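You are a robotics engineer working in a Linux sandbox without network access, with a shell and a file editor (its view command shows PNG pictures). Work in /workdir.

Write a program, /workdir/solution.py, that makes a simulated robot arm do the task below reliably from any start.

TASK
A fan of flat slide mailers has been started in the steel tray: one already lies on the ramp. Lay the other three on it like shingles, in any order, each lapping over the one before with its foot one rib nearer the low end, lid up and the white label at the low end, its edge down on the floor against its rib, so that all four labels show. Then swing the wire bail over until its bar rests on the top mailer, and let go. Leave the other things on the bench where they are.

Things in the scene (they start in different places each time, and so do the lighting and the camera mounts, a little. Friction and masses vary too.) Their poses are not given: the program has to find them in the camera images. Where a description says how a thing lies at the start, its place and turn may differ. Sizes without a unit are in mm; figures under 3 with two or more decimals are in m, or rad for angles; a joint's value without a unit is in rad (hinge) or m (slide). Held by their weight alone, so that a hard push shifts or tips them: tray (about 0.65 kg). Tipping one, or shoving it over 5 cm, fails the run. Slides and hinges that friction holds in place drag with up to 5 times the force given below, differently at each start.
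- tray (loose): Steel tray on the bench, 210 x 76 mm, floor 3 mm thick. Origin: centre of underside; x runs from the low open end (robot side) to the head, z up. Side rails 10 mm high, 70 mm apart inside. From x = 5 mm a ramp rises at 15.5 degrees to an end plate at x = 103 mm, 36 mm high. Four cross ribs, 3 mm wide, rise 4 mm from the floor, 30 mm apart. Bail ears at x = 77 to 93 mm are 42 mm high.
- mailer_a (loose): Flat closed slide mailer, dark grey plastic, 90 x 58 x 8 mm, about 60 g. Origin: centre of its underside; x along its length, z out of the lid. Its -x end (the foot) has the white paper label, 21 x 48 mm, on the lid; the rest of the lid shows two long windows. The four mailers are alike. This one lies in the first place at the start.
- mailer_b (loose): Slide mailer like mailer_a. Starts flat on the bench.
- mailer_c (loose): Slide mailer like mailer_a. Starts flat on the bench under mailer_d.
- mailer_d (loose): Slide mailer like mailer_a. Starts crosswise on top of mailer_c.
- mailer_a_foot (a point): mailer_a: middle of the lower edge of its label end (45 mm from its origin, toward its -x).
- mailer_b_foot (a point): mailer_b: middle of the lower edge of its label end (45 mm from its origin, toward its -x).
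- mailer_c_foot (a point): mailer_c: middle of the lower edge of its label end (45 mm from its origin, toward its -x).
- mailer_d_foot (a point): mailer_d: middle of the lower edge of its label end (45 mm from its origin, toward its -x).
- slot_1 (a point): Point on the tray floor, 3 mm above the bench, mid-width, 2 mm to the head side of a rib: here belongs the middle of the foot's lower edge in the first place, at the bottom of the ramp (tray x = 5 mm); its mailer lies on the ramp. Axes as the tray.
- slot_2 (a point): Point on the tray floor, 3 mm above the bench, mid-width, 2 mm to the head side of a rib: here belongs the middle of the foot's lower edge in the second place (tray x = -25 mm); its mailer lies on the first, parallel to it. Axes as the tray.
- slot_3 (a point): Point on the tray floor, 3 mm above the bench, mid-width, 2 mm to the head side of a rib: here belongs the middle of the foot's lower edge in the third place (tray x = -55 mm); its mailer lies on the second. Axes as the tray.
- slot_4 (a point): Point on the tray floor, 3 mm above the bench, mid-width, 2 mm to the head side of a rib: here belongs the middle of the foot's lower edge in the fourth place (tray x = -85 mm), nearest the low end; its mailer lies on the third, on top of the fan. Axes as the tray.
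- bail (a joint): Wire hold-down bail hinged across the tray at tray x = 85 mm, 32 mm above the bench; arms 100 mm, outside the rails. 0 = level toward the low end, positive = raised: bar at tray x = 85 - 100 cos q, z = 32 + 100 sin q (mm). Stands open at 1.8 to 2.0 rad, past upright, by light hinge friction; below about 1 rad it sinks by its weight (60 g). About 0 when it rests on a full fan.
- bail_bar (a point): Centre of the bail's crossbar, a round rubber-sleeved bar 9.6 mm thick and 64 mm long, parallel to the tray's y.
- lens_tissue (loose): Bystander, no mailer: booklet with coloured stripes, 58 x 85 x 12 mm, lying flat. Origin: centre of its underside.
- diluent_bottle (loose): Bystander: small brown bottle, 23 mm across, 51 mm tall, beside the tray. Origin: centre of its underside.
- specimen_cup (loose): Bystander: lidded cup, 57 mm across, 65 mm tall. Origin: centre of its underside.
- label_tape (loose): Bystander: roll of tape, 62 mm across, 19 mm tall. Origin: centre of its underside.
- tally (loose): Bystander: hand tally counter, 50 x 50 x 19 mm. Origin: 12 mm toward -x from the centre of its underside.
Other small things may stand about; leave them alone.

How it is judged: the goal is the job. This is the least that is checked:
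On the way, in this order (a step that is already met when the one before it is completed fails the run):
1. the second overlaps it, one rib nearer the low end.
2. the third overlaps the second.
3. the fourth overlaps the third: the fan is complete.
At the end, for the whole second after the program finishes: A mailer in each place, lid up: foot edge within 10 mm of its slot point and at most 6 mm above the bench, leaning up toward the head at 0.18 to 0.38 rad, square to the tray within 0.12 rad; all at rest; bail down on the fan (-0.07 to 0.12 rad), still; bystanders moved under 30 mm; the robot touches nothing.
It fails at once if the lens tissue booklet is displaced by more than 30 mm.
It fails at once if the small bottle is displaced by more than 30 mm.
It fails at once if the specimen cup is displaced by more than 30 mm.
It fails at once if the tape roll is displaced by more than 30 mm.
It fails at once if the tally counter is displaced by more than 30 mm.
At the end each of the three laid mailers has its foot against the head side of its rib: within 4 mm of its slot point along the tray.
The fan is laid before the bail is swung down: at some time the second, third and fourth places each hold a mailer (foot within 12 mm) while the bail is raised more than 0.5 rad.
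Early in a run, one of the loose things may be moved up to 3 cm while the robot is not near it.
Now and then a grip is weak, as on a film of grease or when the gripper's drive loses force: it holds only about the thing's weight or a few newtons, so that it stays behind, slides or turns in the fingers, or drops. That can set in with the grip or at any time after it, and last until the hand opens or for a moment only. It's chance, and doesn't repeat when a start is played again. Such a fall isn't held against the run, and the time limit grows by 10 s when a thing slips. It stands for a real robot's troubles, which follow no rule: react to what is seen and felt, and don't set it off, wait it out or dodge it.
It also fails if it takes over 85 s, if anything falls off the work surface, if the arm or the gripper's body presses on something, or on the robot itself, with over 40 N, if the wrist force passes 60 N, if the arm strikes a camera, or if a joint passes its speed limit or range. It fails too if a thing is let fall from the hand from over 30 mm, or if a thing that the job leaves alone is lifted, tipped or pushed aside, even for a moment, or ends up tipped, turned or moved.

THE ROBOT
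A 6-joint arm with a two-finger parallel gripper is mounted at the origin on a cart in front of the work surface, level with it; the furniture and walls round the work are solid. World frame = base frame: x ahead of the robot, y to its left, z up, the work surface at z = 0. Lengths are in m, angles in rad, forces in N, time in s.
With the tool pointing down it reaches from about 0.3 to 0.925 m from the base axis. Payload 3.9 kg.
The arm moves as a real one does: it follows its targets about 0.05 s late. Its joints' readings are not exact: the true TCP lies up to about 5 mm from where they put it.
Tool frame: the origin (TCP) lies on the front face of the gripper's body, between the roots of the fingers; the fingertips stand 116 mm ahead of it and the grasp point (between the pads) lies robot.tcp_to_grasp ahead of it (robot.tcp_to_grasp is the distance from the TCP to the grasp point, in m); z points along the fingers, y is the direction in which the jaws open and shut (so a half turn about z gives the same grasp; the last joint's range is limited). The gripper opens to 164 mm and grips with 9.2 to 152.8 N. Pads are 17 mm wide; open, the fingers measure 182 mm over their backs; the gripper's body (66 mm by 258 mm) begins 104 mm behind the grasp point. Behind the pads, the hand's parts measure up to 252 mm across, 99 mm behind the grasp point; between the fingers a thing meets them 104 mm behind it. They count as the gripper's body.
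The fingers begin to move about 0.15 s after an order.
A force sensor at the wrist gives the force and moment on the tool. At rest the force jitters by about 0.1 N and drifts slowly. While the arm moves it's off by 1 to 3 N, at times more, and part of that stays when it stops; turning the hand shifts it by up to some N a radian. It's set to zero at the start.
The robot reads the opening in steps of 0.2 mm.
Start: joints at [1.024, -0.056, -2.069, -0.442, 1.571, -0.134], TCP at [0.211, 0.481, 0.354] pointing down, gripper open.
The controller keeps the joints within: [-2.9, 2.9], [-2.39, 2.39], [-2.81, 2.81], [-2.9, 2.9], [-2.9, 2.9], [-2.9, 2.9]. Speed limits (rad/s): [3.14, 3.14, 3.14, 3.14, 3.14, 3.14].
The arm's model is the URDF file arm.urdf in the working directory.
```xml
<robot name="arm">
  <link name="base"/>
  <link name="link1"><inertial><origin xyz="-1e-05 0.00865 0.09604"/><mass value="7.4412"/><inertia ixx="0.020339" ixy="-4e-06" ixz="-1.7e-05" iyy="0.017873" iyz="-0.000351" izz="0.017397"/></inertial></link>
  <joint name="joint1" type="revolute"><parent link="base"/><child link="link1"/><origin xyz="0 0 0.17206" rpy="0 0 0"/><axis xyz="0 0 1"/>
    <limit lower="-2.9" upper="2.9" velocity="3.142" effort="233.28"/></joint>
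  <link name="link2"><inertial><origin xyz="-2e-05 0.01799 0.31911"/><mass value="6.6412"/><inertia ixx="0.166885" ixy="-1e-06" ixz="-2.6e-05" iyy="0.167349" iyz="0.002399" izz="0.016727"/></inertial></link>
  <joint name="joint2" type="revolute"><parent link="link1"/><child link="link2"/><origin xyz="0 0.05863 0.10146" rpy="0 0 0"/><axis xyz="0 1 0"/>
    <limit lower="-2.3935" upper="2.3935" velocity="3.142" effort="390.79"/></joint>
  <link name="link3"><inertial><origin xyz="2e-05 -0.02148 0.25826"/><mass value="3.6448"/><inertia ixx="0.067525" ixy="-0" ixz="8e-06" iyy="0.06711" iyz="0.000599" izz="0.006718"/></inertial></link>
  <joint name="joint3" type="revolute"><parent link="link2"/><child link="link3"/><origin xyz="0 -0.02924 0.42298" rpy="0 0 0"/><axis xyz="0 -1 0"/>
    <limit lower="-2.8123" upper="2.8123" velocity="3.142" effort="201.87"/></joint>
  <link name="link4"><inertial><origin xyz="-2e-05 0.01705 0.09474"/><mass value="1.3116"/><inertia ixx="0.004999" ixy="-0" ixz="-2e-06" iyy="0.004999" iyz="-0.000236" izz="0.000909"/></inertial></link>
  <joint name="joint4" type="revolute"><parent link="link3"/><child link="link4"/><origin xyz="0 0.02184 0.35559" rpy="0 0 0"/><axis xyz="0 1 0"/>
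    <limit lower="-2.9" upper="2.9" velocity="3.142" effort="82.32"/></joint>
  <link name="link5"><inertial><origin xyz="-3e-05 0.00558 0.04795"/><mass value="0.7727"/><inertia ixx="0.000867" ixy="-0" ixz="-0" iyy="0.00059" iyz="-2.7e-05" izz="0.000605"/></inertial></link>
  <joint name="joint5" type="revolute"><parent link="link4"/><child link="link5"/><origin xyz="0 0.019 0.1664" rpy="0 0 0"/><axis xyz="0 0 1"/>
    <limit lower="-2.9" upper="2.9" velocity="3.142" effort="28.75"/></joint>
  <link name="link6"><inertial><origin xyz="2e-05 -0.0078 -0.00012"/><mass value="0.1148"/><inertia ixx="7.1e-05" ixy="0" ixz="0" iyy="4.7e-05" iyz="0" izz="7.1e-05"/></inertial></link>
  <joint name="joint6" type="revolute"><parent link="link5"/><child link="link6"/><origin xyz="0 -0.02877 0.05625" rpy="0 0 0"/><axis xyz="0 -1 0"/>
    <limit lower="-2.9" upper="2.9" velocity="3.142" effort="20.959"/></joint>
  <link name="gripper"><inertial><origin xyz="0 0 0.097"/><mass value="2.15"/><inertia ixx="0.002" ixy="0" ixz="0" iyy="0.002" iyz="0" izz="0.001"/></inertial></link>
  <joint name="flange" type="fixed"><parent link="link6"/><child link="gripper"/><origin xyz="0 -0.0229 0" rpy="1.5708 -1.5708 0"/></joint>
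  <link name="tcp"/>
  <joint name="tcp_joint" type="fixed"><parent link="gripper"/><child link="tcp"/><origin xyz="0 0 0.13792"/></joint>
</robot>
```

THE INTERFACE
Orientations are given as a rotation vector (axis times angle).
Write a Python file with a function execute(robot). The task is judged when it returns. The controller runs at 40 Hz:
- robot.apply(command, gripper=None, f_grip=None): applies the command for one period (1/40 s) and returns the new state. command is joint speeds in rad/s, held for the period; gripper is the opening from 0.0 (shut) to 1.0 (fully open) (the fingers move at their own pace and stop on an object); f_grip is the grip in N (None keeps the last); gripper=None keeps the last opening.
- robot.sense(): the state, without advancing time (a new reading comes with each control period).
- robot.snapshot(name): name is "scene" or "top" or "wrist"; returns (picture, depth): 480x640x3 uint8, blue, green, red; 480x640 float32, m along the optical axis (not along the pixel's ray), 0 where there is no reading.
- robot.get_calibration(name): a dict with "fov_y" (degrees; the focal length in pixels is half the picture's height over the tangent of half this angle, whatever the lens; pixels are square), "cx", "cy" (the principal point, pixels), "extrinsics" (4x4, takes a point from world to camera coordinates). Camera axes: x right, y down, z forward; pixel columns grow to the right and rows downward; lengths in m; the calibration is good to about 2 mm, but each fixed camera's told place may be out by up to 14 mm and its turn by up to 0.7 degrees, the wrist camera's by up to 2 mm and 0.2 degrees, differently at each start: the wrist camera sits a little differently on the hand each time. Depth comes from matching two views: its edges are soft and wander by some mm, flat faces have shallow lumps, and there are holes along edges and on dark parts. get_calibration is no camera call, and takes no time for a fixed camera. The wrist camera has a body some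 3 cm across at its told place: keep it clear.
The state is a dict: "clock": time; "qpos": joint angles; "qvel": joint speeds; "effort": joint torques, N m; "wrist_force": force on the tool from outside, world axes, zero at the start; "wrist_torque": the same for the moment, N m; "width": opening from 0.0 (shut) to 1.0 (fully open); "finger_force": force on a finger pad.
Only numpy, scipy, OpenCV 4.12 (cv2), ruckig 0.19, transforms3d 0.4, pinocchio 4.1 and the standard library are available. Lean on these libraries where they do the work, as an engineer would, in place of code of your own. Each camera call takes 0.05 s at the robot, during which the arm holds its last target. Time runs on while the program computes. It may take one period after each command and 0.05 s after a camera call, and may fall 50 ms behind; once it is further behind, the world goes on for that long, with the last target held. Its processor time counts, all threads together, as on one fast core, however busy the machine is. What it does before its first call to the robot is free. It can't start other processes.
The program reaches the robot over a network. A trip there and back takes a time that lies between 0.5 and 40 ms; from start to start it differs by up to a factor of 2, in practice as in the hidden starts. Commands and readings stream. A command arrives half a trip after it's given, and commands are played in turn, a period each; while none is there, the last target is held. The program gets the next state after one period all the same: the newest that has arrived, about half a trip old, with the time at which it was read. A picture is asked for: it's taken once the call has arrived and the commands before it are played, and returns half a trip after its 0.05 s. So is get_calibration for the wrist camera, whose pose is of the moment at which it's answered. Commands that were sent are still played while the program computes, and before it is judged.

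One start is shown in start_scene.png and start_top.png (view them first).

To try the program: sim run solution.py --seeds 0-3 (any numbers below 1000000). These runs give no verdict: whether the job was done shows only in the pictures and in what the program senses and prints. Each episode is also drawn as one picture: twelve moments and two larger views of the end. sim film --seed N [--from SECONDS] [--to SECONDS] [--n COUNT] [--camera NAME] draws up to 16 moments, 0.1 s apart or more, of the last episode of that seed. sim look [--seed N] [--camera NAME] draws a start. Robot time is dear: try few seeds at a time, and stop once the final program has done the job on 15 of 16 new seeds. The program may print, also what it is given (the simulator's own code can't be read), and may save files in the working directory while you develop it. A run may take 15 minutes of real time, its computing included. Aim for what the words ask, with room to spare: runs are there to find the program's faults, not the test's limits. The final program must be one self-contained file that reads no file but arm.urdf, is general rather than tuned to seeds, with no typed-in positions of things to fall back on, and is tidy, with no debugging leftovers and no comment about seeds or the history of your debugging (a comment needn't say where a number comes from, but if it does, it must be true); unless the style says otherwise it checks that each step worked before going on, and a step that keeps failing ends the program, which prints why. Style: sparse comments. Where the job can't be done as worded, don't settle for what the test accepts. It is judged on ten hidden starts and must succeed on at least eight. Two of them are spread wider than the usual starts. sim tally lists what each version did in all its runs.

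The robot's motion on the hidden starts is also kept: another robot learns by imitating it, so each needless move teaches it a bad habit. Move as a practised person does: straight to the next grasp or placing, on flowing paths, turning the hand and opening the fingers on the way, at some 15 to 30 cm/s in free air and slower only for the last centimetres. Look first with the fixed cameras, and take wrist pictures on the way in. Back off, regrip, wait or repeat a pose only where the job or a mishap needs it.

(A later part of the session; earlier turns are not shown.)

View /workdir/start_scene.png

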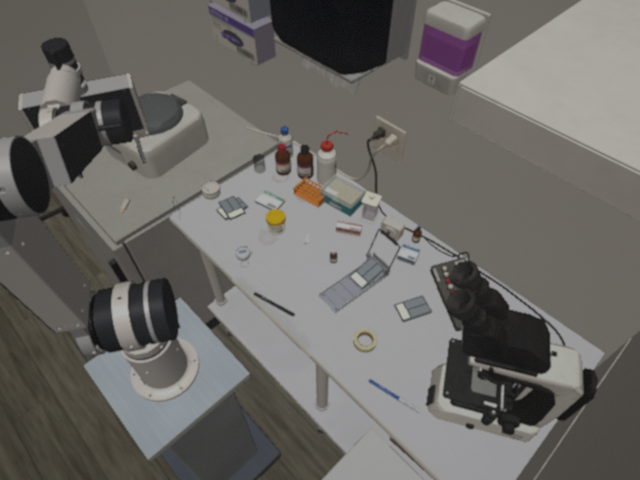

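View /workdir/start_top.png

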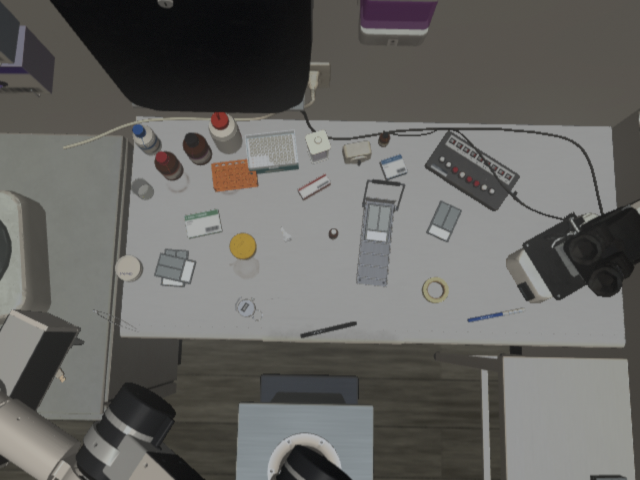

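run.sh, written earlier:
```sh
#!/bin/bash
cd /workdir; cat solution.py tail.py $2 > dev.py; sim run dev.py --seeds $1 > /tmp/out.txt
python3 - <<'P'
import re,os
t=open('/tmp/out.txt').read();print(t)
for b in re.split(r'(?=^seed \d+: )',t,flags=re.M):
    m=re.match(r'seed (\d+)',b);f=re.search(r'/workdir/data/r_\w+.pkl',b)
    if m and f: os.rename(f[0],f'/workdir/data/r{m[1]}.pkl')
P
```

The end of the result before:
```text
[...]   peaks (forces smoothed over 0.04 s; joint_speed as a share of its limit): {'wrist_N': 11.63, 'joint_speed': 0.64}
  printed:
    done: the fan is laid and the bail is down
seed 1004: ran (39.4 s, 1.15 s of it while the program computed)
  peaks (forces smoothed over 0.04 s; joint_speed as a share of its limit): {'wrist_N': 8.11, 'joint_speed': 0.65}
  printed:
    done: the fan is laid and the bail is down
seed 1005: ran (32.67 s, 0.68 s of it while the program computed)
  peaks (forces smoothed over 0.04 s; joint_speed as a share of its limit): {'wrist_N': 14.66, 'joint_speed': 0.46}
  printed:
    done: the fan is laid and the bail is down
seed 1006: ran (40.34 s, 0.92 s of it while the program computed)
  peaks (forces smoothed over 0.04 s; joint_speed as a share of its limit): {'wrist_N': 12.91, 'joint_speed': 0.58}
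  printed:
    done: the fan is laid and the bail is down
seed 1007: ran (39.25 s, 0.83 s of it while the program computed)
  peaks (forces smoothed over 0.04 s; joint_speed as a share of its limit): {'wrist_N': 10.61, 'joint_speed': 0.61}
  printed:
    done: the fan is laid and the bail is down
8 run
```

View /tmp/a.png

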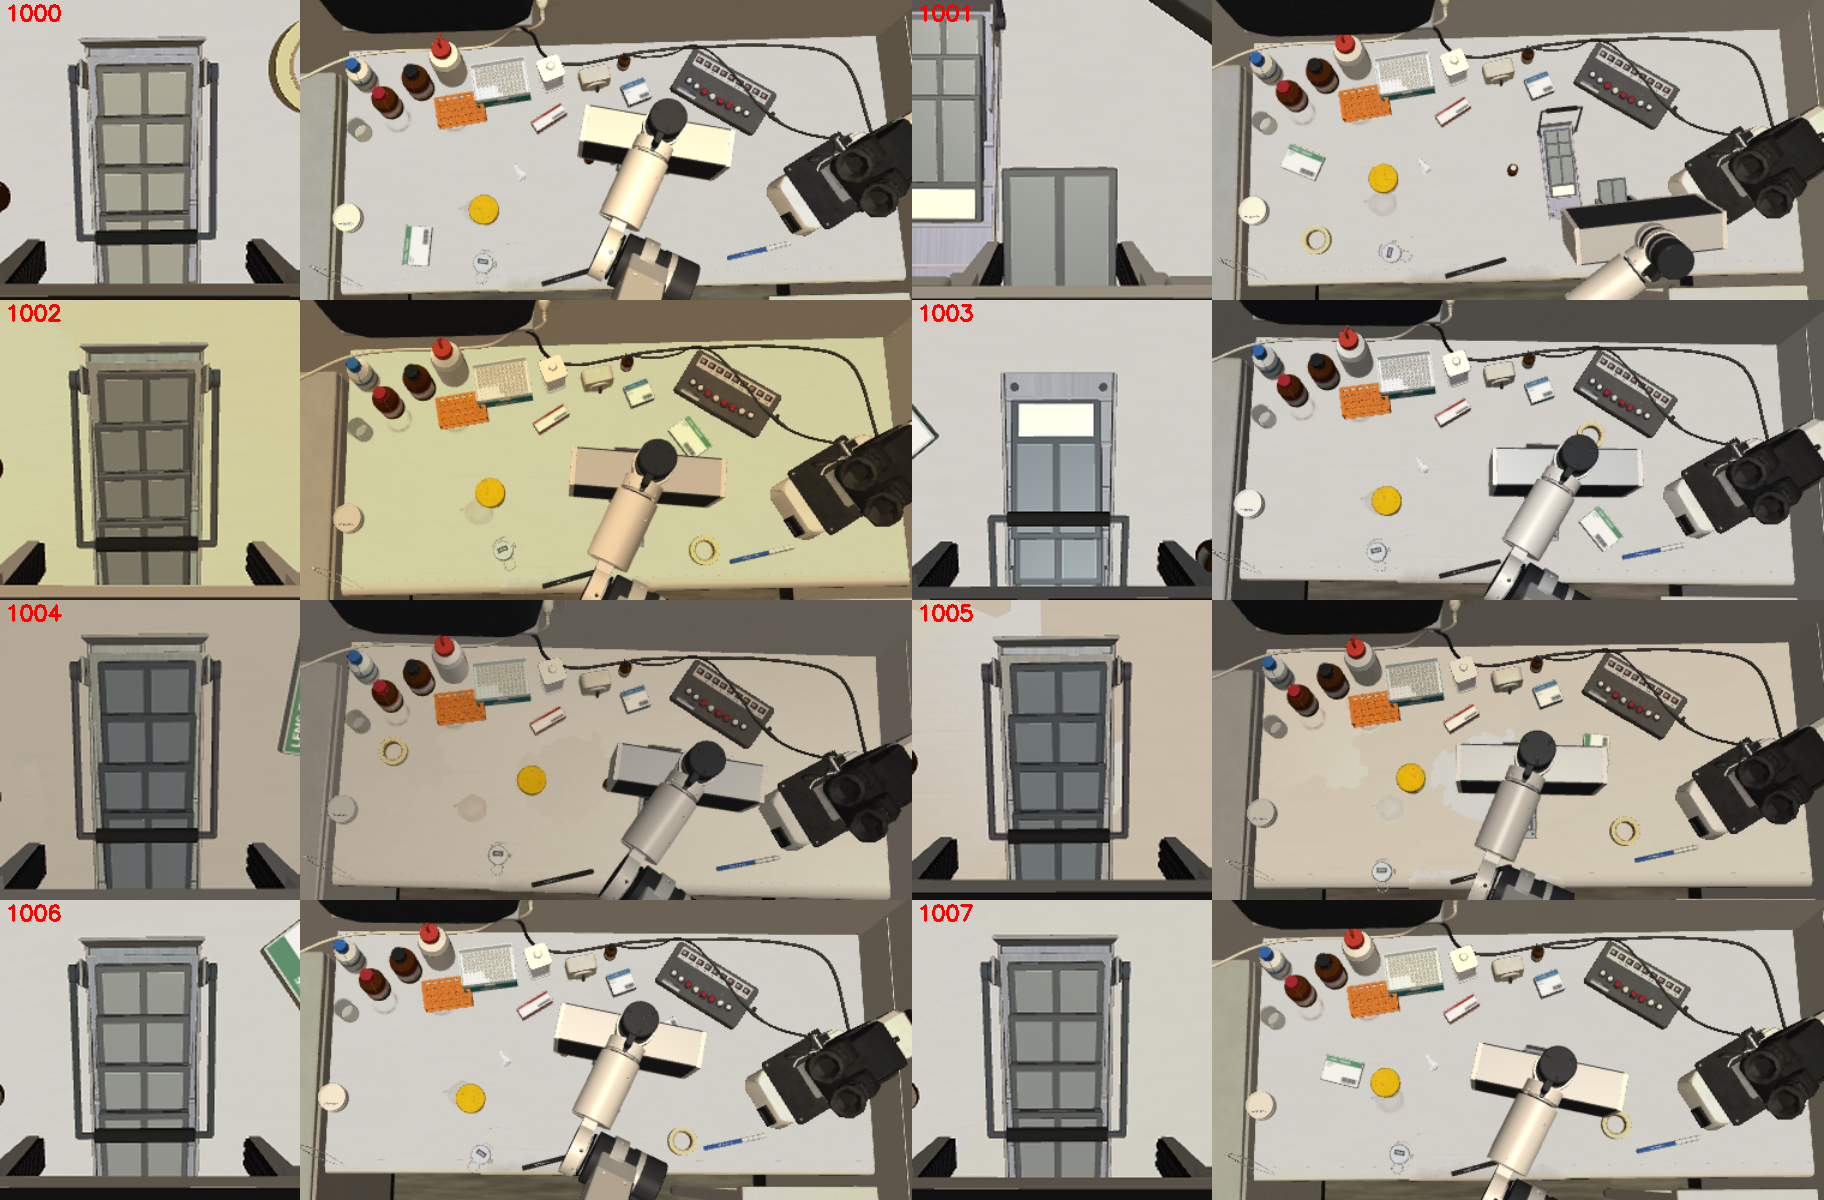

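```bash
cd /workdir && cat solution.py
```

```bash
cd /workdir && cat run.sh tail.py /tmp/views.py /tmp/lib.py; ls; sim tally
```

```text
"""Lay three slide mailers into the tray like shingles, then swing the bail down on them.

Frames: a mailer's and the tray's are as in the task. The hand's has its origin between
the fingertips, z back along the fingers and x toward the wrist camera.
"""
import itertools
from collections import namedtuple

import cv2
import numpy as np
import pinocchio as pin
from ruckig import InputParameter, Ruckig, Trajectory
from scipy.ndimage import gaussian_filter1d
from scipy.spatial import cKDTree

cv2.setNumThreads(1)

DT = 1 / 40
FINGER = 0.116
STROKE = 0.164
Q_LIMIT = np.array([2.9, 2.39, 2.81, 2.9, 2.9, 2.9])

HALF_LENGTH, HALF_WIDTH, THICKNESS = 0.045, 0.029, 0.008
LABEL = (-0.0423, -0.0213, -0.024, 0.024)
WINDOWS = ((-0.0156, 0.0416, 0.0022, 0.0248), (-0.0156, 0.0416, -0.0248, -0.0022))

RAMP = np.radians(15.5)
FLOOR = 0.003
SLOTS = (0.005, -0.025, -0.055, -0.085)
RIB_BEHIND_SLOT = 0.0035
SEATED = -0.0009  # the leaning end face meets the rib with the foot this far from the slot point
RAIL_Y, RAIL_HEIGHT = 0.0365, 0.010
HINGE_X, HINGE_Z, BAIL_ARM, BAIL_WIDTH = 0.085, 0.032, 0.100, 0.088
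BAR_RADIUS, BAIL_DOWN = 0.0048, 0.037
BAIL_PIVOT = 0.096  # held by its corners, the bail turns in the pads about this radius

FAST, TURN_RATE = 0.28, 1.9
HOVER = 0.09
SIGHT_LIMIT = 0.36  # slant of the wrist camera's last ray that passes the gripper's body
JAW_PLAY = 0.016
MAILER_GRIP, LIGHT_GRIP = 25.0, 10.0
TIP_GAP, TIP_HALF_WIDTH = 0.0009, 0.0105
TRIES = 4
REGRASP_COST = 5.0

# Boxes in the hand frame, as (low corner, high corner).
HAND = [((-0.033, -0.129, 0.111), (0.033, 0.129, 0.245)),
        ((-0.045, -0.045, 0.245), (0.045, 0.045, 0.390)),
        ((0.0, -0.020, 0.215), (0.095, 0.020, 0.255))]
LOAD = [((-0.050, -0.045, -0.008), (0.050, 0.045, 0.015))]

Lid = namedtuple("Lid", "pose seen")
Template = namedtuple("Template", "yaw pattern shade mask middle")
Grasp = namedtuple("Grasp", "cost crosswise flip lean shift direct")


class Failure(Exception):
    """The job cannot go on."""


class Mishap(Exception):
    """A step went wrong and may be tried again."""


class Slip(Mishap):
    """The fingers have lost what they held."""


# ---------------------------------------------------------------- geometry

def frame(x=0.0, y=0.0, z=0.0, yaw=0.0, pitch=0.0, roll=0.0):
    T = np.eye(4)
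    T[:3, :3] = pin.rpy.rpyToMatrix(float(roll), float(pitch), float(yaw))
    T[:3, 3] = x, y, z
    return T


def coords(T):
    return np.r_[T[:3, 3], pin.rpy.matrixToRpy(T[:3, :3].copy())[::-1]]


inv = np.linalg.inv


def place(T, points):
    return points @ T[:3, :3].T + T[:3, 3]


def wrap(angle):
    return (angle + np.pi) % (2 * np.pi) - np.pi


def raised(T, height):
    return frame(z=height) @ T


def grid(xs, ys, z=0.0):
    X, Y = np.meshgrid(xs, ys)
    return np.stack([X, Y, np.full_like(X, z)], -1)


def fit_plane(points, start, bands):
    """Frame on the plane through the points near z = start, dropping outliers band by band."""
    A = np.c_[points[:, :2], np.ones(len(points))]
    c = np.array([0.0, 0.0, start])
    for band in bands:
        near = abs(points[:, 2] - A @ c) < band
        if near.sum() < 20:
            return None
        c = np.linalg.lstsq(A[near], points[near, 2], rcond=None)[0]
    return frame(z=c[2], pitch=-np.arctan(c[0]), roll=np.arctan(c[1] / np.hypot(1, c[0])))


def levelled(T, bench, height=0.0):
    x, y, _, yaw = coords(inv(bench) @ T)[:4]
    return bench @ frame(x, y, height, yaw)


def thinned(points, cell):
    keys = np.floor(points / cell).astype(np.int64) @ [1, 1 << 20, 1 << 40]
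    return points[np.unique(keys, return_index=True)[1]]


def clearance(hands, boxes, points):
    hands = np.array(hands)
    low, high = hands[:, :2, 3].min(0) - 0.25, hands[:, :2, 3].max(0) + 0.25
    points = points[((points[:, :2] > low) & (points[:, :2] < high)).all(1)]
    if not len(points):
        return np.inf
    local = ((points - hands[:, None, :3, 3]) @ hands[:, :3, :3]).astype(np.float32)
    nearest = np.inf
    for box in np.array(boxes, np.float32):
        out = abs(local - box.mean(0)) - (box[1] - box[0]) / 2
        depth = np.maximum(np.maximum(out[..., 0], out[..., 1]), out[..., 2])
        nearest = min(nearest, depth.min())
    return float(nearest)


def fingers(opening):
    return [((-TIP_HALF_WIDTH, -opening / 2 - 0.01, 0.0), (TIP_HALF_WIDTH, opening / 2 + 0.01, 0.111))]


def in_slot(slot, gap=0.0, rise=0.0):
    """A mailer's pose in the tray, its foot short of the rib by gap and above the floor by rise."""
    return frame(SLOTS[slot] + SEATED + gap, 0, FLOOR + rise, pitch=-RAMP) @ frame(HALF_LENGTH)


def slot_error(tray, mailer, slot):
    """The foot's offset from its seat (x, y, z) and the mailer's yaw, pitch and roll errors."""
    foot = inv(tray) @ mailer @ frame(-HALF_LENGTH)
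    return coords(foot) - [SLOTS[slot] + SEATED, 0, FLOOR, 0, -RAMP, 0]


def is_seated(error):
    return -0.0045 < error[0] < 0.0033 and (abs(error[1:5]) < [0.0075, 0.0026, 0.08, 0.07]).all()


def bar_at(angle, radius=BAIL_ARM):
    x, z = HINGE_X - radius * np.cos(angle), HINGE_Z + radius * np.sin(angle)
    return np.stack([x, 0 * x, z], -1)


def rail_points(tray):
    return place(tray, grid(np.linspace(-0.105, 0.105, 71), [-RAIL_Y, RAIL_Y], RAIL_HEIGHT).reshape(-1, 3))


def open_bail_points(tray):
    hinge, points = np.array([HINGE_X, 0, HINGE_Z]), []
    for angle in (1.8, 1.9, 2.0):
        bar = bar_at(angle)
        left = np.array([0, BAIL_WIDTH / 2, 0])
        for a, b in ((hinge + left, bar + left), (bar + left, bar - left), (bar - left, hinge - left)):
            points.append(np.linspace(a, b, 9))
    return place(tray, np.vstack(points))


# ---------------------------------------------------------------- vision

class View:
    def __init__(self, shot, calibration, pose):
        self.grey = cv2.cvtColor(shot[0], cv2.COLOR_BGR2GRAY).astype(np.float32)
        depth = shot[1]
        self.depth = np.where(depth > 0, depth, np.float32(np.nan))
        # Nearest reading around each pixel; zero inside large holes.
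        self.front = cv2.erode(np.where(depth > 0, depth, np.float32(9)), np.ones((5, 5), np.uint8))
        self.front[self.front > 8] = 0
        self.focal = depth.shape[0] / 2 / np.tan(np.radians(calibration["fov_y"]) / 2)
        self.centre = np.array([calibration["cx"], calibration["cy"]])
        self.pose = pose

    def project(self, points):
        p = place(inv(self.pose), points)
        return (p[..., :2] / p[..., 2:] * self.focal + self.centre).astype(np.float32), p[..., 2]

    def sample(self, image, points):
        pixels, distance = self.project(points)
        return cv2.remap(image, pixels, None, cv2.INTER_LINEAR), distance

    def shade(self, points):
        return self.sample(self.grey, points)[0]

    def visible(self, points, slack):
        front, distance = self.sample(self.front, points)
        return front > distance - slack

    def surface(self, points):
        """What the camera sees on the rays through the points."""
        depth, distance = self.sample(self.depth, points)
        eye = self.pose[:3, 3]
        return eye + (points - eye) * (depth / distance)[..., None]

    def cloud(self, step):
        v, u = np.mgrid[0:self.depth.shape[0]:step, 0:self.depth.shape[1]:step]
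        rays = np.dstack([(np.dstack([u, v]) - self.centre) / self.focal, np.ones(u.shape)])
        points = (rays * self.depth[::step, ::step, None]).reshape(-1, 3)
        return place(self.pose, points[np.isfinite(points[:, 2])])

    def bench(self, around, radius, band):
        points = self.cloud(6) - [around[0], around[1], 0]
        points = points[(np.hypot(points[:, 0], points[:, 1]) < radius) & (abs(points[:, 2]) < 0.04)]
        counts, edges = np.histogram(points[:, 2], 80, (-0.04, 0.04))
        level = edges[gaussian_filter1d(counts.astype(float), 1.5).argmax()]
        plane = fit_plane(points, level, band * np.array([3, 2, 1.5, 1, 1]))
        if plane is None:
            raise Mishap("the bench is not in view")
        return frame(around[0], around[1]) @ plane


def lid_shade(points):
    def inside(x0, x1, y0, y1):
        x, y = points[..., 0], points[..., 1]
        return (x > x0) & (x < x1) & (y > y0) & (y < y1)
    outside = ~inside(-HALF_LENGTH, HALF_LENGTH, -HALF_WIDTH, HALF_WIDTH)
    windows = inside(*WINDOWS[0]) | inside(*WINDOWS[1])
    return (inside(*LABEL) + 0.55 * windows + 0.7 * outside).astype(np.float32)


def band_pass(image):
    return cv2.GaussianBlur(image, (0, 0), 0.6) - cv2.GaussianBlur(image, (0, 0), 3.0)


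def lid_templates():
    """Per yaw: the lid's band-passed pattern, its plain shades, its mask and that of the windows' middle."""
    fine = (np.arange(57 * 3) - 85) * CELL / 3
    templates = []
    for yaw in np.arange(48) * YAW_STEP:
        local = place(frame(yaw=-yaw), grid(fine, fine))
        shade = cv2.resize(lid_shade(local), (57, 57), interpolation=cv2.INTER_AREA)
        shade = cv2.GaussianBlur(shade, (0, 0), 0.7)
        local = local[1::3, 1::3, :2]
        mask = (abs(local) < [HALF_LENGTH + 0.001, HALF_WIDTH + 0.001]).all(-1)
        middle = (abs(local - [0.013, 0]) < [0.025, 0.015]).all(-1)
        pattern = band_pass(shade)
        templates.append(Template(yaw, (pattern - pattern[mask].mean()) * mask, shade, mask, middle))
    return templates


def lid_edges():
    points, normals = [], []
    for x0, x1, y0, y1 in (LABEL,) + WINDOWS:
        for x in np.arange(x0 + 0.003, x1 - 0.002, 0.003):
            points += [(x, y0, THICKNESS), (x, y1, THICKNESS)]
            normals += [(0, 1, 0), (0, -1, 0)]
        for y in np.arange(y0 + 0.003, y1 - 0.002, 0.002):
            points += [(x0, y, THICKNESS), (x1, y, THICKNESS)]
            normals += [(1, 0, 0), (-1, 0, 0)]
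    return np.array(points), np.array(normals, float)


CELL, YAW_STEP = 0.002, 2 * np.pi / 48
TEMPLATES = lid_templates()
EDGE_POINTS, EDGE_NORMALS = lid_edges()


def correlation(a, b):
    a, b = a - a.mean(), b - b.mean()
    return a @ b / (np.linalg.norm(a) * np.linalg.norm(b) + 1e-9)


def misalignment(top, wrist):
    """The level shift that makes the top picture agree with the wrist camera's."""
    points = wrist.cloud(6)
    points = points[(points[:, 2] > -0.01) & (points[:, 2] < 0.06)][None]
    shades = wrist.sample(cv2.GaussianBlur(wrist.grey, (0, 0), 2), points)[0][0]
    shift = np.zeros(3)
    for step, count in ((0.006, 5), (0.002, 2)):
        steps = step * np.arange(-count, count + 1)
        trials = shift + grid(steps, steps).reshape(-1, 3)
        shift = trials[np.argmax([correlation(shades, row) for row in top.shade(points - trials[:, None])])]
    return shift


def find_lids(view, plane, reach, count, max_turn=np.pi):
    """Rough (score, pose) of mailers whose lids lie near the plane, within reach of its origin."""
    xs, ys = (np.arange(-n, n + 1) * CELL for n in (int(r / CELL) + 28 for r in reach))
    points = place(plane, grid(xs, ys))
    shades = view.shade(points)
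    shown = cv2.erode(view.visible(points, 0.04).astype(np.uint8), np.ones((3, 3), np.uint8)) > 0
    lines = np.tanh(band_pass(np.log(shades + 20)) / 0.15) * shown
    templates = [t for t in TEMPLATES if abs(wrap(t.yaw)) <= max_turn]
    match = np.array([cv2.matchTemplate(lines, t.pattern, cv2.TM_CCORR) for t in templates])
    best, found = match.max(0), []
    for _ in range(count):
        i, j = np.unravel_index(best.argmax(), best.shape)
        cv2.circle(best, (int(j), int(i)), 8, -1e9, -1)
        k = match[:, i, j].argmax()
        yaw, pattern, shade, mask, middle = templates[k]
        window = np.s_[i:i + 57, j:j + 57]
        bare = mask & shown[window]
        if bare.sum() < 150:
            continue
        score = correlation(lines[window][mask], pattern[mask]) * correlation(shades[window][bare], shade[bare])
        score *= (1 + correlation(lines[window][middle], pattern[middle])) / 2
        before, peak, after = match[np.arange(k - 1, k + 2) % len(templates), i, j]
        yaw += YAW_STEP * (after - before) / (2 * (2 * peak - before - after) + 1e-9)
        found.append((score, plane @ frame(xs[j + 28], ys[i + 28], -THICKNESS, yaw)))
    return sorted(found, key=lambda f: -f[0])


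def find_covered(view, bench, cover):
    """Rough pose of a mailer under the cover, or None: outline from depth, label end from the picture."""
    plane = levelled(cover, bench, THICKNESS)
    axis = np.arange(-48, 49) * CELL
    local = grid(axis, axis)
    height = place(inv(bench), view.surface(place(plane, local)))[..., 2]
    bare = (abs(local[..., :2]) > [HALF_LENGTH + 0.003, HALF_WIDTH + 0.003]).any(-1) & (height < THICKNESS + 0.003)
    evidence = (bare * np.where(height > THICKNESS / 2, 1, -1)).astype(np.float32)
    match = np.array([cv2.matchTemplate(evidence, t.mask.astype(np.float32), cv2.TM_CCORR) for t in TEMPLATES[:24]])
    k, i, j = np.unravel_index(match.argmax(), match.shape)
    if match.max() < 60:
        return None
    label = grid(np.linspace(-0.039, -0.024, 8), np.linspace(-0.021, 0.021, 20), THICKNESS)
    middle = np.mean([np.median(view.shade(place(cover, label * [end, 1, 1]))) for end in (1, -1)])

    def whiteness(pose):
        points = place(pose, label)
        shown = (abs(place(inv(cover), points)[..., :2]) > [HALF_LENGTH + 0.002, HALF_WIDTH + 0.002]).any(-1)
        return np.sign(view.shade(points) - middle)[shown].sum()

    return max((plane @ frame(axis[j + 28], axis[i + 28], -THICKNESS, k * YAW_STEP + half) for half in (0, np.pi)),
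               key=whiteness)


def open_bench(top):
    """(x, y) of places on the bench with nothing near them in the top picture."""
    cell = 0.0025
    points = grid(np.arange(0.24, 0.80, cell), np.arange(-0.5, 0.5, cell))
    height = top.surface(points)[..., 2]
    taken = (abs(band_pass(np.log(top.shade(points) + 20))) > 0.04) | (abs(height) > 0.015)
    room = cv2.distanceTransform(np.pad(~taken, 1).astype(np.uint8), cv2.DIST_L2, 5)[1:-1, 1:-1] * cell
    return points[::8, ::8, :2][room[::8, ::8] > 0.068]


def hazards(top):
    """(x, y) of places over which nothing should be carried: other things, and beyond the bench's edge."""
    points = grid(np.arange(0.2, 0.8, 0.01), np.arange(-0.6, 0.6, 0.01))
    height = cv2.medianBlur(np.nan_to_num(top.surface(points)[..., 2]).astype(np.float32), 3)
    return points[(height > 0.01) | (height < -0.05), :2]


def fit_lid(view, pose):
    """Refine a mailer's pose: its plane from depth, the rest from the label's and windows' edges."""
    patch = grid(np.linspace(-0.039, 0.039, 40), np.linspace(-0.023, 0.023, 24), THICKNESS)
    for span in (0.006, 0.003, 0.002):
        seen = place(inv(pose), view.surface(place(pose, patch))).reshape(-1, 3)
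        seen = seen[abs(seen[:, 2] - THICKNESS) < 4 * span]
        if len(seen) < 100:
            return None
        plane = fit_plane(seen, np.median(seen[:, 2]), [2 * span, span, 0.002, 0.0015])
        if plane is None:
            return None
        pose = pose @ plane @ frame(z=-THICKNESS)
< truncated lines 373-889 >
...ay, mailer), solve(put)
                cost += max(strain(q_put), strain(solve(beside)))
                if cost >= best.cost:
                    continue
                cost += 0.3 * abs(q_put[5] - q[5]) + 0.3 * flip + self.crowding([put, beside], HAND)
            jaws = fingers(grasp_width(grasp) + JAW_PLAY)
            for shift in (0, 0.008, -0.008, 0.016) + (() if crosswise else (0.024,)):
                total = cost + (shift / 0.012) ** 2
                if total >= best.cost:
                    break
                pick = grasp_pose(mailer, grasp._replace(shift=shift))
                column = [raised(pick, h) for h in (0, 0.015, 0.05)]
                total += self.crowding(column + [pick_viewpoint(pick)], HAND + jaws)
                if nearby is not None and total < best.cost:
                    total += (max(0, 0.004 - clearance(column, jaws + HAND[:1], nearby)) / 0.0012) ** 2
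                if total < best.cost:
                    best = grasp._replace(cost=total, shift=shift)
        if best.cost > 6 * REGRASP_COST:
            raise Failure("no safe grasp on a mailer")
        return best

    def better_place(self, view, bench, mailer, held):
        """The handiest clear pose at which to set the mailer down, to take it from there to the tray."""
        usual = Grasp(0, 0, 0, np.radians(10), 0, True)
        footprint = grid(np.linspace(-0.066, 0.066, 27), np.linspace(-0.05, 0.05, 21))

        def seen_clear(spot):
            seen = view.surface(place(spot, footprint))
            height = place(inv(spot), seen)[..., 2]
            own = (abs(place(inv(mailer @ frame(z=0.006)), seen)) < [0.05, 0.034, 0.0065]).all(-1)
            blocked = ((height > 0.003) | (height < -0.012)) & ~own
            return blocked.sum() <= 3 and np.isnan(height).mean() < 0.2

        near = [r * np.array([np.cos(a), np.sin(a)]) for r in (0.035, 0.07, 0.105) for a in np.arange(8) * np.pi / 4]
        far = open_bench(self.top_view()) - mailer[:2, 3]
        places = [(np.zeros(2), True)] + [(offset, True) for offset in near] + [(offset, False) for offset in far]
        options = []
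        for (offset, check), turn in itertools.product(places, (0, 0.5, -0.5, 1.0, -1.0, 1.6, -1.6, 2.4, -2.4)):
            way = np.hypot(*offset) + 0.5 * np.hypot(*(mailer[:2, 3] + offset - self.tray[:2, 3]))
            options.append((way + 0.03 * abs(turn), offset, check, turn))
        for _, offset, check, turn in sorted(options, key=lambda option: option[0]):
            spot = shifted(mailer, [*offset, 0]) @ frame(yaw=turn)
            spot = levelled(spot, bench) if offset.any() else spot
            hands = [grasp_pose(spot, usual), grasp_pose(spot, held)]
            if any(abs(hand_coords(hand)[3] - bearing(hand)) > 2.7 for hand in hands):
                continue
            if self.over_tray(spot) or (check and not seen_clear(spot)):
                continue
            hands += [pick_viewpoint(hands[0]), raised(hands[1], 0.06)]
            if self.crowding(hands, HAND) < 0.5 and all(strain(solve(hand)) < 0.7 for hand in hands):
                return spot if check else levelled(spot, frame(z=bench[2, 3]))
        raise Failure("no clear place to take a fresh grasp of a mailer")

    # ---- doing

    def sight(self):
        """Go over the target mailer and measure it. Returns the view, the bench, its pose and the grasp."""
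        arm = self.arm
        grasp = self.plan_grasp(self.target)
        for _ in range(TRIES):
            arm.opening = grasp_width(grasp) + JAW_PLAY
            self.travel(pick_viewpoint(grasp_pose(self.target, grasp)))
            view = arm.look()
            if not self.tray_measured:
                self.align_top(view)
            lid = self.see_mailer(view, self.target, 0.056)
            if lid is None:
                self.target = self.search(self.target)
                grasp = self.plan_grasp(self.target)
                continue
            mailer = lid.pose
            bench = view.bench(mailer[:2, 3], 0.14, 0.0015)
            if mailer[:3, 2] @ bench[:3, 2] > np.cos(0.04):
                mailer = levelled(mailer, bench, (inv(bench) @ mailer)[2, 3])
            self.target = mailer
            before, grasp = grasp, self.plan_grasp(mailer, self.see_nearby(view, mailer))
            turn = hand_coords(grasp_pose(mailer, grasp))[3] - arm.at[3]
            if lid.seen > 0.5 and abs(turn) < 0.6 and grasp.crosswise == before.crosswise:
                return view, bench, mailer, grasp
        raise Mishap("no good view of the mailer")

    def descent(self, goal):
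        """Legs that first bring the hand over the goal, and lower it meanwhile and after."""
        above = raised(goal, max(0, self.arm.at[2] - goal[2, 3] - 0.012))
        return (above, FAST), (goal, FAST)

    def take(self, bench, mailer, grasp, beneath):
        """Grip the mailer. Returns its pose in the hand."""
        arm = self.arm
        hand = grasp_pose(mailer, grasp) @ frame(y=-self.side_bias)
        # A mailer that lies askew or in the tray is gripped higher, to clear the bench and the rails.
        reach = arm.opening / 2 + 0.01
        tips = place(inv(bench) @ hand, grid([-TIP_HALF_WIDTH, TIP_HALF_WIDTH], [-reach, reach]))
        rails = place(inv(hand), rail_points(self.tray))
        rails = rails[(abs(rails[:, :2]) < [TIP_HALF_WIDTH, reach]).all(1), 2]
        hand = raised(hand, np.clip(TIP_GAP - min([tips[..., 2].min(), *-rails]), 0, 0.003))
        flat = mailer[:3, 2] @ bench[:3, 2] > np.cos(0.04) and not self.over_tray(mailer)
        supported = tips[..., 2].min() < 0.003 or lands_on(hand, arm.opening, beneath)

        known = self.height_bias is not None
        if flat and supported and not known:
            blocked = self.feel_down(hand)
        else:
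            low = raised(hand, self.height_bias if known else -0.003)
            blocked = arm.move(*self.descent(raised(low, 0.009)), (low, 0.035 if flat and known else 0.01),
                               limit=8.0, on_end=lambda: arm.shut(MAILER_GRIP))
        if blocked:
            too_high = arm.at[2] - hand[2, 3] - (self.height_bias or 0) > 0.003
            arm.move((raised(arm.hand, 0.0005), 0.02))
            if too_high:
                arm.release(grasp_width(grasp) + JAW_PLAY)
                raise Mishap("a finger met something above the mailer")
        arm.shut(MAILER_GRIP)
        try:
            arm.await_grip(grasp_width(grasp))
        except Mishap:
            self.height_bias = None
            raise
        return inv(arm.hand) @ mailer

    def feel_down(self, hand):
        """Lower the fingertips until they touch what the mailer lies on, and learn the depth's error from that."""
        arm = self.arm
        if arm.move(*self.descent(raised(hand, 0.009)), (raised(hand, 0.0015), 0.035), limit=8.0):
            return True
        arm.wait(1)
        if arm.move((raised(hand, -0.0075), 0.009), limit=2.5, push=np.array([0, 0, -1.0])):
            self.height_bias = forward(arm.state["qpos"])[2, 3] - hand[2, 3] + TIP_GAP
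        arm.shut(MAILER_GRIP)
        arm.move((raised(hand, -0.002 if self.height_bias is None else self.height_bias), 0.02))
        return False

    def set_down(self, spot, in_hand, low_end=0):
        """Put the held mailer on the bench. If one end hangs low (-1 foot, +1 head), draw it flat on the way down."""
        arm = self.arm
        hand = spot @ inv(in_hand)
        if low_end:
            self.travel(shifted(hand, 0.03 * low_end * spot[:3, 0] + [0, 0, 0.08]))
            arm.grip = LIGHT_GRIP
            legs = [(shifted(hand, 0.03 * low_end * spot[:3, 0] + [0, 0, 0.05]), FAST), (raised(hand, 0.008), 0.06)]
        elif apart(hand, arm.hand) < 0.025 and abs(hand_coords(hand)[3] - arm.at[3]) < 1.1:
            legs = [(raised(arm.hand, 0.012), 0.15), (raised(hand, 0.012), 0.15)]
        else:
            self.travel(raised(hand, 0.08))
            legs = [(raised(hand, 0.012), FAST)]
        self.target = spot
        arm.move(*legs, (raised(hand, 0.004), 0.04))
        arm.wait(2)
        arm.move((raised(hand, -0.005), 0.01), limit=2.0, push=np.array([0, 0, -1.0]))
        arm.release()

    def lay(self, origin, in_hand):
        arm, slot = self.arm, self.laid

        def hand(gap=0.0, rise=0.0):
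            return self.tray @ in_slot(slot, gap, rise) @ inv(in_hand)

        for _ in range(TRIES):
            self.travel(tray_viewpoint(hand(), self.tray, origin))
            view = arm.look()
            found, top = self.see_tray(view)
            if found:
                break
        else:
            raise Failure("the tray's ribs are not to be seen")

        seen = self.see_load(view, in_hand)
        turned = np.inf if seen is None else coords(inv(in_hand) @ seen)[4]
        if abs(turned) > 0.15 or np.isinf(strain(solve(self.tray @ in_slot(slot) @ inv(seen)))):
            heavy_end = -1 if inv(in_hand)[0, 3] > 0 else 1
            self.set_down(self.free_place, in_hand, heavy_end if seen is None else np.sign(turned))
            raise Mishap("the mailer has turned in the fingers")
        in_hand, self.side_bias = seen, seen[1, 3]
        if slot and (top is None or not is_seated(slot_error(self.tray, top, slot - 1))):
            self.set_down(self.free_place, in_hand)
            self.note(self.free_place)
            self.laid, self.target = slot - 1, self.tray @ in_slot(slot - 1) if top is None else top
            raise Mishap("the mailer laid before is out of place")

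        # Down to just above the floor, along it until the rib is felt, then down until it rests.
        self.target, down = self.tray @ in_slot(slot), -self.tray[:3, 2]
        low = hand(0.0027, 0.0021)
        if arm.move((raised(low, 0.043), FAST), (raised(low, 0.006), 0.18), (low, 0.03), limit=7.0):
            arm.wait(4)
            arm.move((low, 0.015), limit=2.5, push=down)
        arm.wait(2)
        rise = (inv(self.tray) @ (arm.hand - hand()))[2, 3]
        if rise < 0.004:
            arm.move((hand(-0.003, rise - 0.0008), 0.010), limit=1.1, push=-self.tray[:3, 0])
            arm.move((shifted(arm.hand, -(rise + 0.001) * self.target[:3, 2]), 0.008), limit=1.8, push=down)
        arm.release()

        lid = fit_lid(arm.look(), self.target)
        error = lid and slot_error(self.tray, lid.pose, slot)
        if lid is None or not is_seated(error):
            raise Mishap("the mailer did not settle against its rib")
        self.tray = self.tray @ frame(min(0, error[0]))  # the push on the rib may have nudged the tray
        self.laid += 1

    def fetch_and_lay(self):
        for _ in range(TRIES):
            view, bench, mailer, grasp = self.sight()
            error = slot_error(self.tray, mailer, self.laid)
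            if self.tray_measured and is_seated(error) and error[0] < 0.0015:
                self.laid += 1
                return
            stacked = (inv(bench) @ mailer)[2, 3] > 0.003 and not self.over_tray(mailer)
            beneath = find_covered(view, bench, mailer) if stacked else None
            spot = None if grasp.direct else self.better_place(view, bench, mailer, grasp)
            if not self.over_tray(mailer):
                self.free_place = mailer
            in_hand = self.take(bench, mailer, grasp, beneath)
            if beneath is not None and all(apart(m, beneath) > 0.04 for m in self.loose):
                self.loose.append(beneath)
            if grasp.direct:
                self.lay(mailer, in_hand)
                return
            self.set_down(spot, in_hand)
        raise Failure("no grasp takes the mailer to the tray")

    def lay_fan(self):
        failures, lost = [0] * len(SLOTS), False
        while self.laid < len(SLOTS):
            try:
                if self.target is None and self.loose:
                    nearest = np.argmin([apart(m, self.arm.hand) for m in self.loose])
                    self.target = self.loose.pop(nearest)
                elif self.target is None or lost:
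                    self.target = self.search(self.arm.hand if lost else self.free_place)
                lost = False
                self.fetch_and_lay()
                self.target = None
            except Mishap as mishap:
                failures[self.laid] += 1
                print(f"place {self.laid + 1}: {mishap}")
                if failures[self.laid] > TRIES or self.arm.held_width:
                    raise Failure(f"place {self.laid + 1} could not be filled") from None
                lost = isinstance(mishap, Slip) and apart(self.target, self.arm.hand) > 0.04

    def bail_hand(self, angle, flip):
        pivot = self.tray @ frame(*bar_at(angle, BAIL_PIVOT))
        return pivot @ frame(z=-0.005 + (self.height_bias or 0), yaw=np.pi * flip) @ frame(y=-self.side_bias)

    def swing(self, angle, flip):
        """Take the crossbar by its ends and carry it round the hinge until it rests."""
        arm = self.arm
        hand = self.bail_hand(angle, flip)
        if arm.move((raised(hand, 0.015), FAST), (hand, 0.1), limit=7.0, on_end=lambda: arm.shut(LIGHT_GRIP)):
            raise Mishap("a finger met the bail")
        arm.await_grip(BAIL_WIDTH)
        sweep = angle - BAIL_DOWN - 0.045
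        progress, _ = profile(BAIL_ARM * sweep, 0, 0.16)
        arm.follow([hand_coords(self.bail_hand(angle - p * sweep, flip)) for p in progress])
        arm.wait(2)
        arm.move((self.bail_hand(BAIL_DOWN - 0.04, flip), 0.012), limit=2.0, push=-self.tray[:3, 2])
        arm.release()

    def close_bail(self):
        arm = self.arm
        flip = int(arm.hand[:3, 0] @ self.tray[:3, 0] < 0)
        if any(np.isinf(strain(solve(self.bail_hand(a, flip)))) for a in (0, 2.0)):
            flip = 1 - flip
        arm.opening = BAIL_WIDTH + JAW_PLAY
        overview = self.tray @ frame(0.11 if flip else 0.02, 0, 0.17, np.pi * flip)
        viewpoint = raised(self.bail_hand(1.9, flip), 0.04)
        for _ in range(TRIES):
            try:
                way = viewpoint[:3, 3] - arm.at[:3]
                corner = [(shifted(arm.hand, way * [0.3, 0.3, 1]), FAST)] if way[2] > 0.07 else []
                arm.move(*corner, (viewpoint, FAST))
                contrast, angle = find_bail(arm.look(), self.tray)
                if contrast < 0.15:
                    raise Mishap("the bar is not in view")
                if angle < 0.11:
                    return
                self.swing(angle, flip)
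                viewpoint = raised(arm.hand, 0.06)
            except Mishap as mishap:
                print(f"bail: {mishap}")
                arm.release(BAIL_WIDTH + JAW_PLAY)
                viewpoint = overview
        raise Failure("the bail could not be brought down")


def execute(robot):
    try:
        job = Job(robot)
        job.lay_fan()
        job.close_bail()
        print("done: the fan is laid and the bail is down")
    except (Failure, Mishap) as reason:
        print(f"stopped: {reason}")
```

```text
#!/bin/bash
cd /workdir; cat solution.py tail.py $2 > dev.py; sim run dev.py --seeds $1 > /tmp/out.txt
python3 - <<'P'
import re,os
t=open('/tmp/out.txt').read();print(t)
for b in re.split(r'(?=^seed \d+: )',t,flags=re.M):
    m=re.match(r'seed (\d+)',b);f=re.search(r'/workdir/data/r_\w+.pkl',b)
    if m and f: os.rename(f[0],f'/workdir/data/r{m[1]}.pkl')
P


# ======== debug harness
import pickle, traceback, time
np.set_printoptions(precision=4, suppress=True, linewidth=200)
_exec = execute
LOG = {'steps': [], 'views': [], 'ev': []}
_A = []
def _t(): return _A[0].state['clock'] if _A else 0
def P(*a): print('%5.1f' % _t(), *a)
def mm(e): return np.r_[e[:3] * 1000, e[3:] * 1].round(3).tolist()
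def _wrap(o, n, after):
    f = getattr(o, n) if o else globals()[n]
    def g(*a, **k):
        r = f(*a, **k); after(r, *a, **k); return r
    setattr(o, n, g) if o else globals().__setitem__(n, g)
_wrap(Arm, '__init__', lambda r, s, *a: _A.append(s))
_wrap(Arm, 'step', lambda r, s, at: LOG['steps'].append((at, s.state, s.opening)))
_wrap(View, '__init__', lambda r, s, shot, cal, pose, k=1.0: LOG['views'].append((_t(), shot, cal, pose, k)))
def _fl(r, s, path, limit=22., push=None, on_end=None):
    n = len(path); F = np.array(s.forces[-min(n, 12):])
    if (push is not None) != r: P('  guard', r, 'limit', limit, 'left mm', ((path[-1] - s.at)[:3] * 1000).round(1), 'dF', (F[-2] - F[0]).round(1))
_wrap(Arm, 'follow', _fl)
_wrap(Job, 'sight', lambda r, s: P('sight', coords(r[2]), 'h', round((inv(r[1]) @ r[2])[2, 3] * 1000, 2), np.array(r[3]).round(2), 'shift', s.top_shift[:2]))
_wrap(Job, 'see_tray', lambda r, s, v: P('tray', r[0], coords(s.tray), r[1] is not None and mm(slot_error(s.tray, r[1], s.laid - 1))))
_wrap(Job, 'see_load', lambda r, s, v, h: P('load', r is not None and mm(coords(inv(h) @ r))))
_wrap(Job, 'better_place', lambda r, *a: P('spot', r is not None and coords(r)))
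_wrap(Job, 'search', lambda r, *a: P('search', coords(r)))
_wrap(Arm, 'await_grip', lambda r, s, w: P('grip', round(s.width * 1000, 1), round(s.state['finger_force'], 1)))
_wrap(None, 'find_bail', lambda r, v, t, *a: a or P('bail', np.array(r)))
#, lambda r, v, p, reach, c, hide=(), **k: hide and P('beneath', [(round(float(a), 2), coords(b)[[0, 1, 3]]) for a, b in r]))
_wrap(None, 'find_covered', lambda r, *a: r is not None and P('beneath', coords(r)[[0, 1, 3]]))
_J = []
_wrap(Job, '__init__', lambda r, s, *a: _J.append(s))
def after(): pass
def _fin():
    w = [s['clock'] for _, s, o in LOG['steps'] if o == 0 and .5 < s['finger_force'] < 9]
    if len(w) > 25: P('WEAK', len(w), w[::15])
    j = _J[0]; t, shot, cal, pose, _ = LOG['views'][-1]; v = View(shot, cal, pose)
    P('fan', [(lambda l: l and mm(slot_error(j.tray, l.pose, k))[:4])(fit_lid(v, j.tray @ in_slot(k))) for k in (1, 2, 3)])
_wrap(Job, 'feel_down', lambda r, s, h: P('felt', r, s.height_bias and round(s.height_bias*1000,2)))
import sys
_is = is_seated
def is_seated(e):
    if sys._getframe(1).f_code.co_name == 'lay' and _A and not _A[0].held_width: P('laid', mm(e))
    return _is(e)
def execute(robot):
    try: _exec(robot); _fin(); after()
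    except Exception: traceback.print_exc(file=sys.stdout)
    nm = '/workdir/data/r_%08x.pkl' % (int(LOG['views'][0][1][0].astype(np.int64).sum()) & 0xffffffff)
    pickle.dump(LOG, open(nm, 'wb')); P(nm)
import sys,pickle,cv2,numpy as np
L=pickle.load(open(f'/workdir/data/r{sys.argv[1]}.pkl','rb'));I=[]
for t,shot,cal,pose,k in L['views'][1:]:
    if len(sys.argv)>2 and not float(sys.argv[2])<=t<=float(sys.argv[3]):continue
    i=shot[0][30:310,100:540].copy();cv2.putText(i,'%.1f'%t,(5,20),0,.7,(0,0,255),2);I.append(i)
while len(I)%4:I.append(I[0]*0)
cv2.imwrite('/tmp/a.png',np.vstack([np.hstack(I[k:k+4]) for k in range(0,len(I),4)]))
import sys,time,pickle;sys.path.insert(0,'/workdir')
from solution import *
import solution as S
np.set_printoptions(precision=3,suppress=True,linewidth=220)
W=pickle.load(open('data/s0.pkl','rb'))
class R:
    def __init__(s,L):s.L=L
    def snapshot(s,n):return s.L['views'][0][1]
    def get_calibration(s,n):return s.L['views'][0][2] if n=='top' else W['wrist'][2]
    def sense(s):return W['s']
def load(sd):
    L=pickle.load(open(f'data/r{sd}.pkl','rb'));j=Job(R(L))
    V=[(t,View(shot,cal,pose)) for t,shot,cal,pose,_ in L['views'][1:] if cal['fov_y']>60]
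    return L,j,V
arm.urdf
data
dev.py
force.py
inject.py
pics
probe.py
probe2.py
run.sh
solution.py
start_scene.png
start_top.png
tail.py
touch.py
versions 1-2: 14 runs
version 3, probe2.py: 1 runs, on seeds 3; peak wrist force 27 N, highest fall 0 mm, largest shift of a thing to be left alone 0 mm
version 4, dev.py: 1 runs, on seeds 0; peak wrist force 18 N, highest fall 0 mm, largest shift of a thing to be left alone 0 mm
version 5, dev.py: 4 runs, on seeds 1-4; peak wrist force 10 N, highest fall 0 mm, largest shift of a thing to be left alone 0 mm
version 6, dev.py: 4 runs, on seeds 5-8; peak wrist force 13 N, highest fall 0 mm, largest shift of a thing to be left alone 0 mm
version 7, dev.py: 6 runs, on seeds 9-14; peak wrist force 9 N, highest fall 4 mm, largest shift of a thing to be left alone 0 mm
version 8, dev.py: 1 runs, on seeds 14; peak wrist force 10 N, highest fall 0 mm, largest shift of a thing to be left alone 0 mm
version 9, dev.py: 4 runs, on seeds 15-18; peak wrist force 27 N, highest fall 100 mm, largest shift of a thing to be left alone 12 mm
version 10, dev.py: 4 runs, on seeds 15-18; peak wrist force 25 N, highest fall 104 mm, largest shift of a thing to be left alone 4 mm
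version 11, dev.py: 8 runs, on seeds 20-27; peak wrist force 14 N, highest fall 48 mm, largest shift of a thing to be left alone 0 mm
version 12, dev.py: 1 runs, on seeds 28; peak wrist force 9 N, highest fall 0 mm, largest shift of a thing to be left alone 0 mm
version 13, dev.py: 2 runs, on seeds 29-30; peak wrist force 31 N, highest fall 62 mm, largest shift of a thing to be left alone 0 mm
version 14, solution.py as it stands: 8 runs, on seeds 1000-1007; peak wrist force 15 N, highest fall 0 mm, largest shift of a thing to be left alone 0 mm
```

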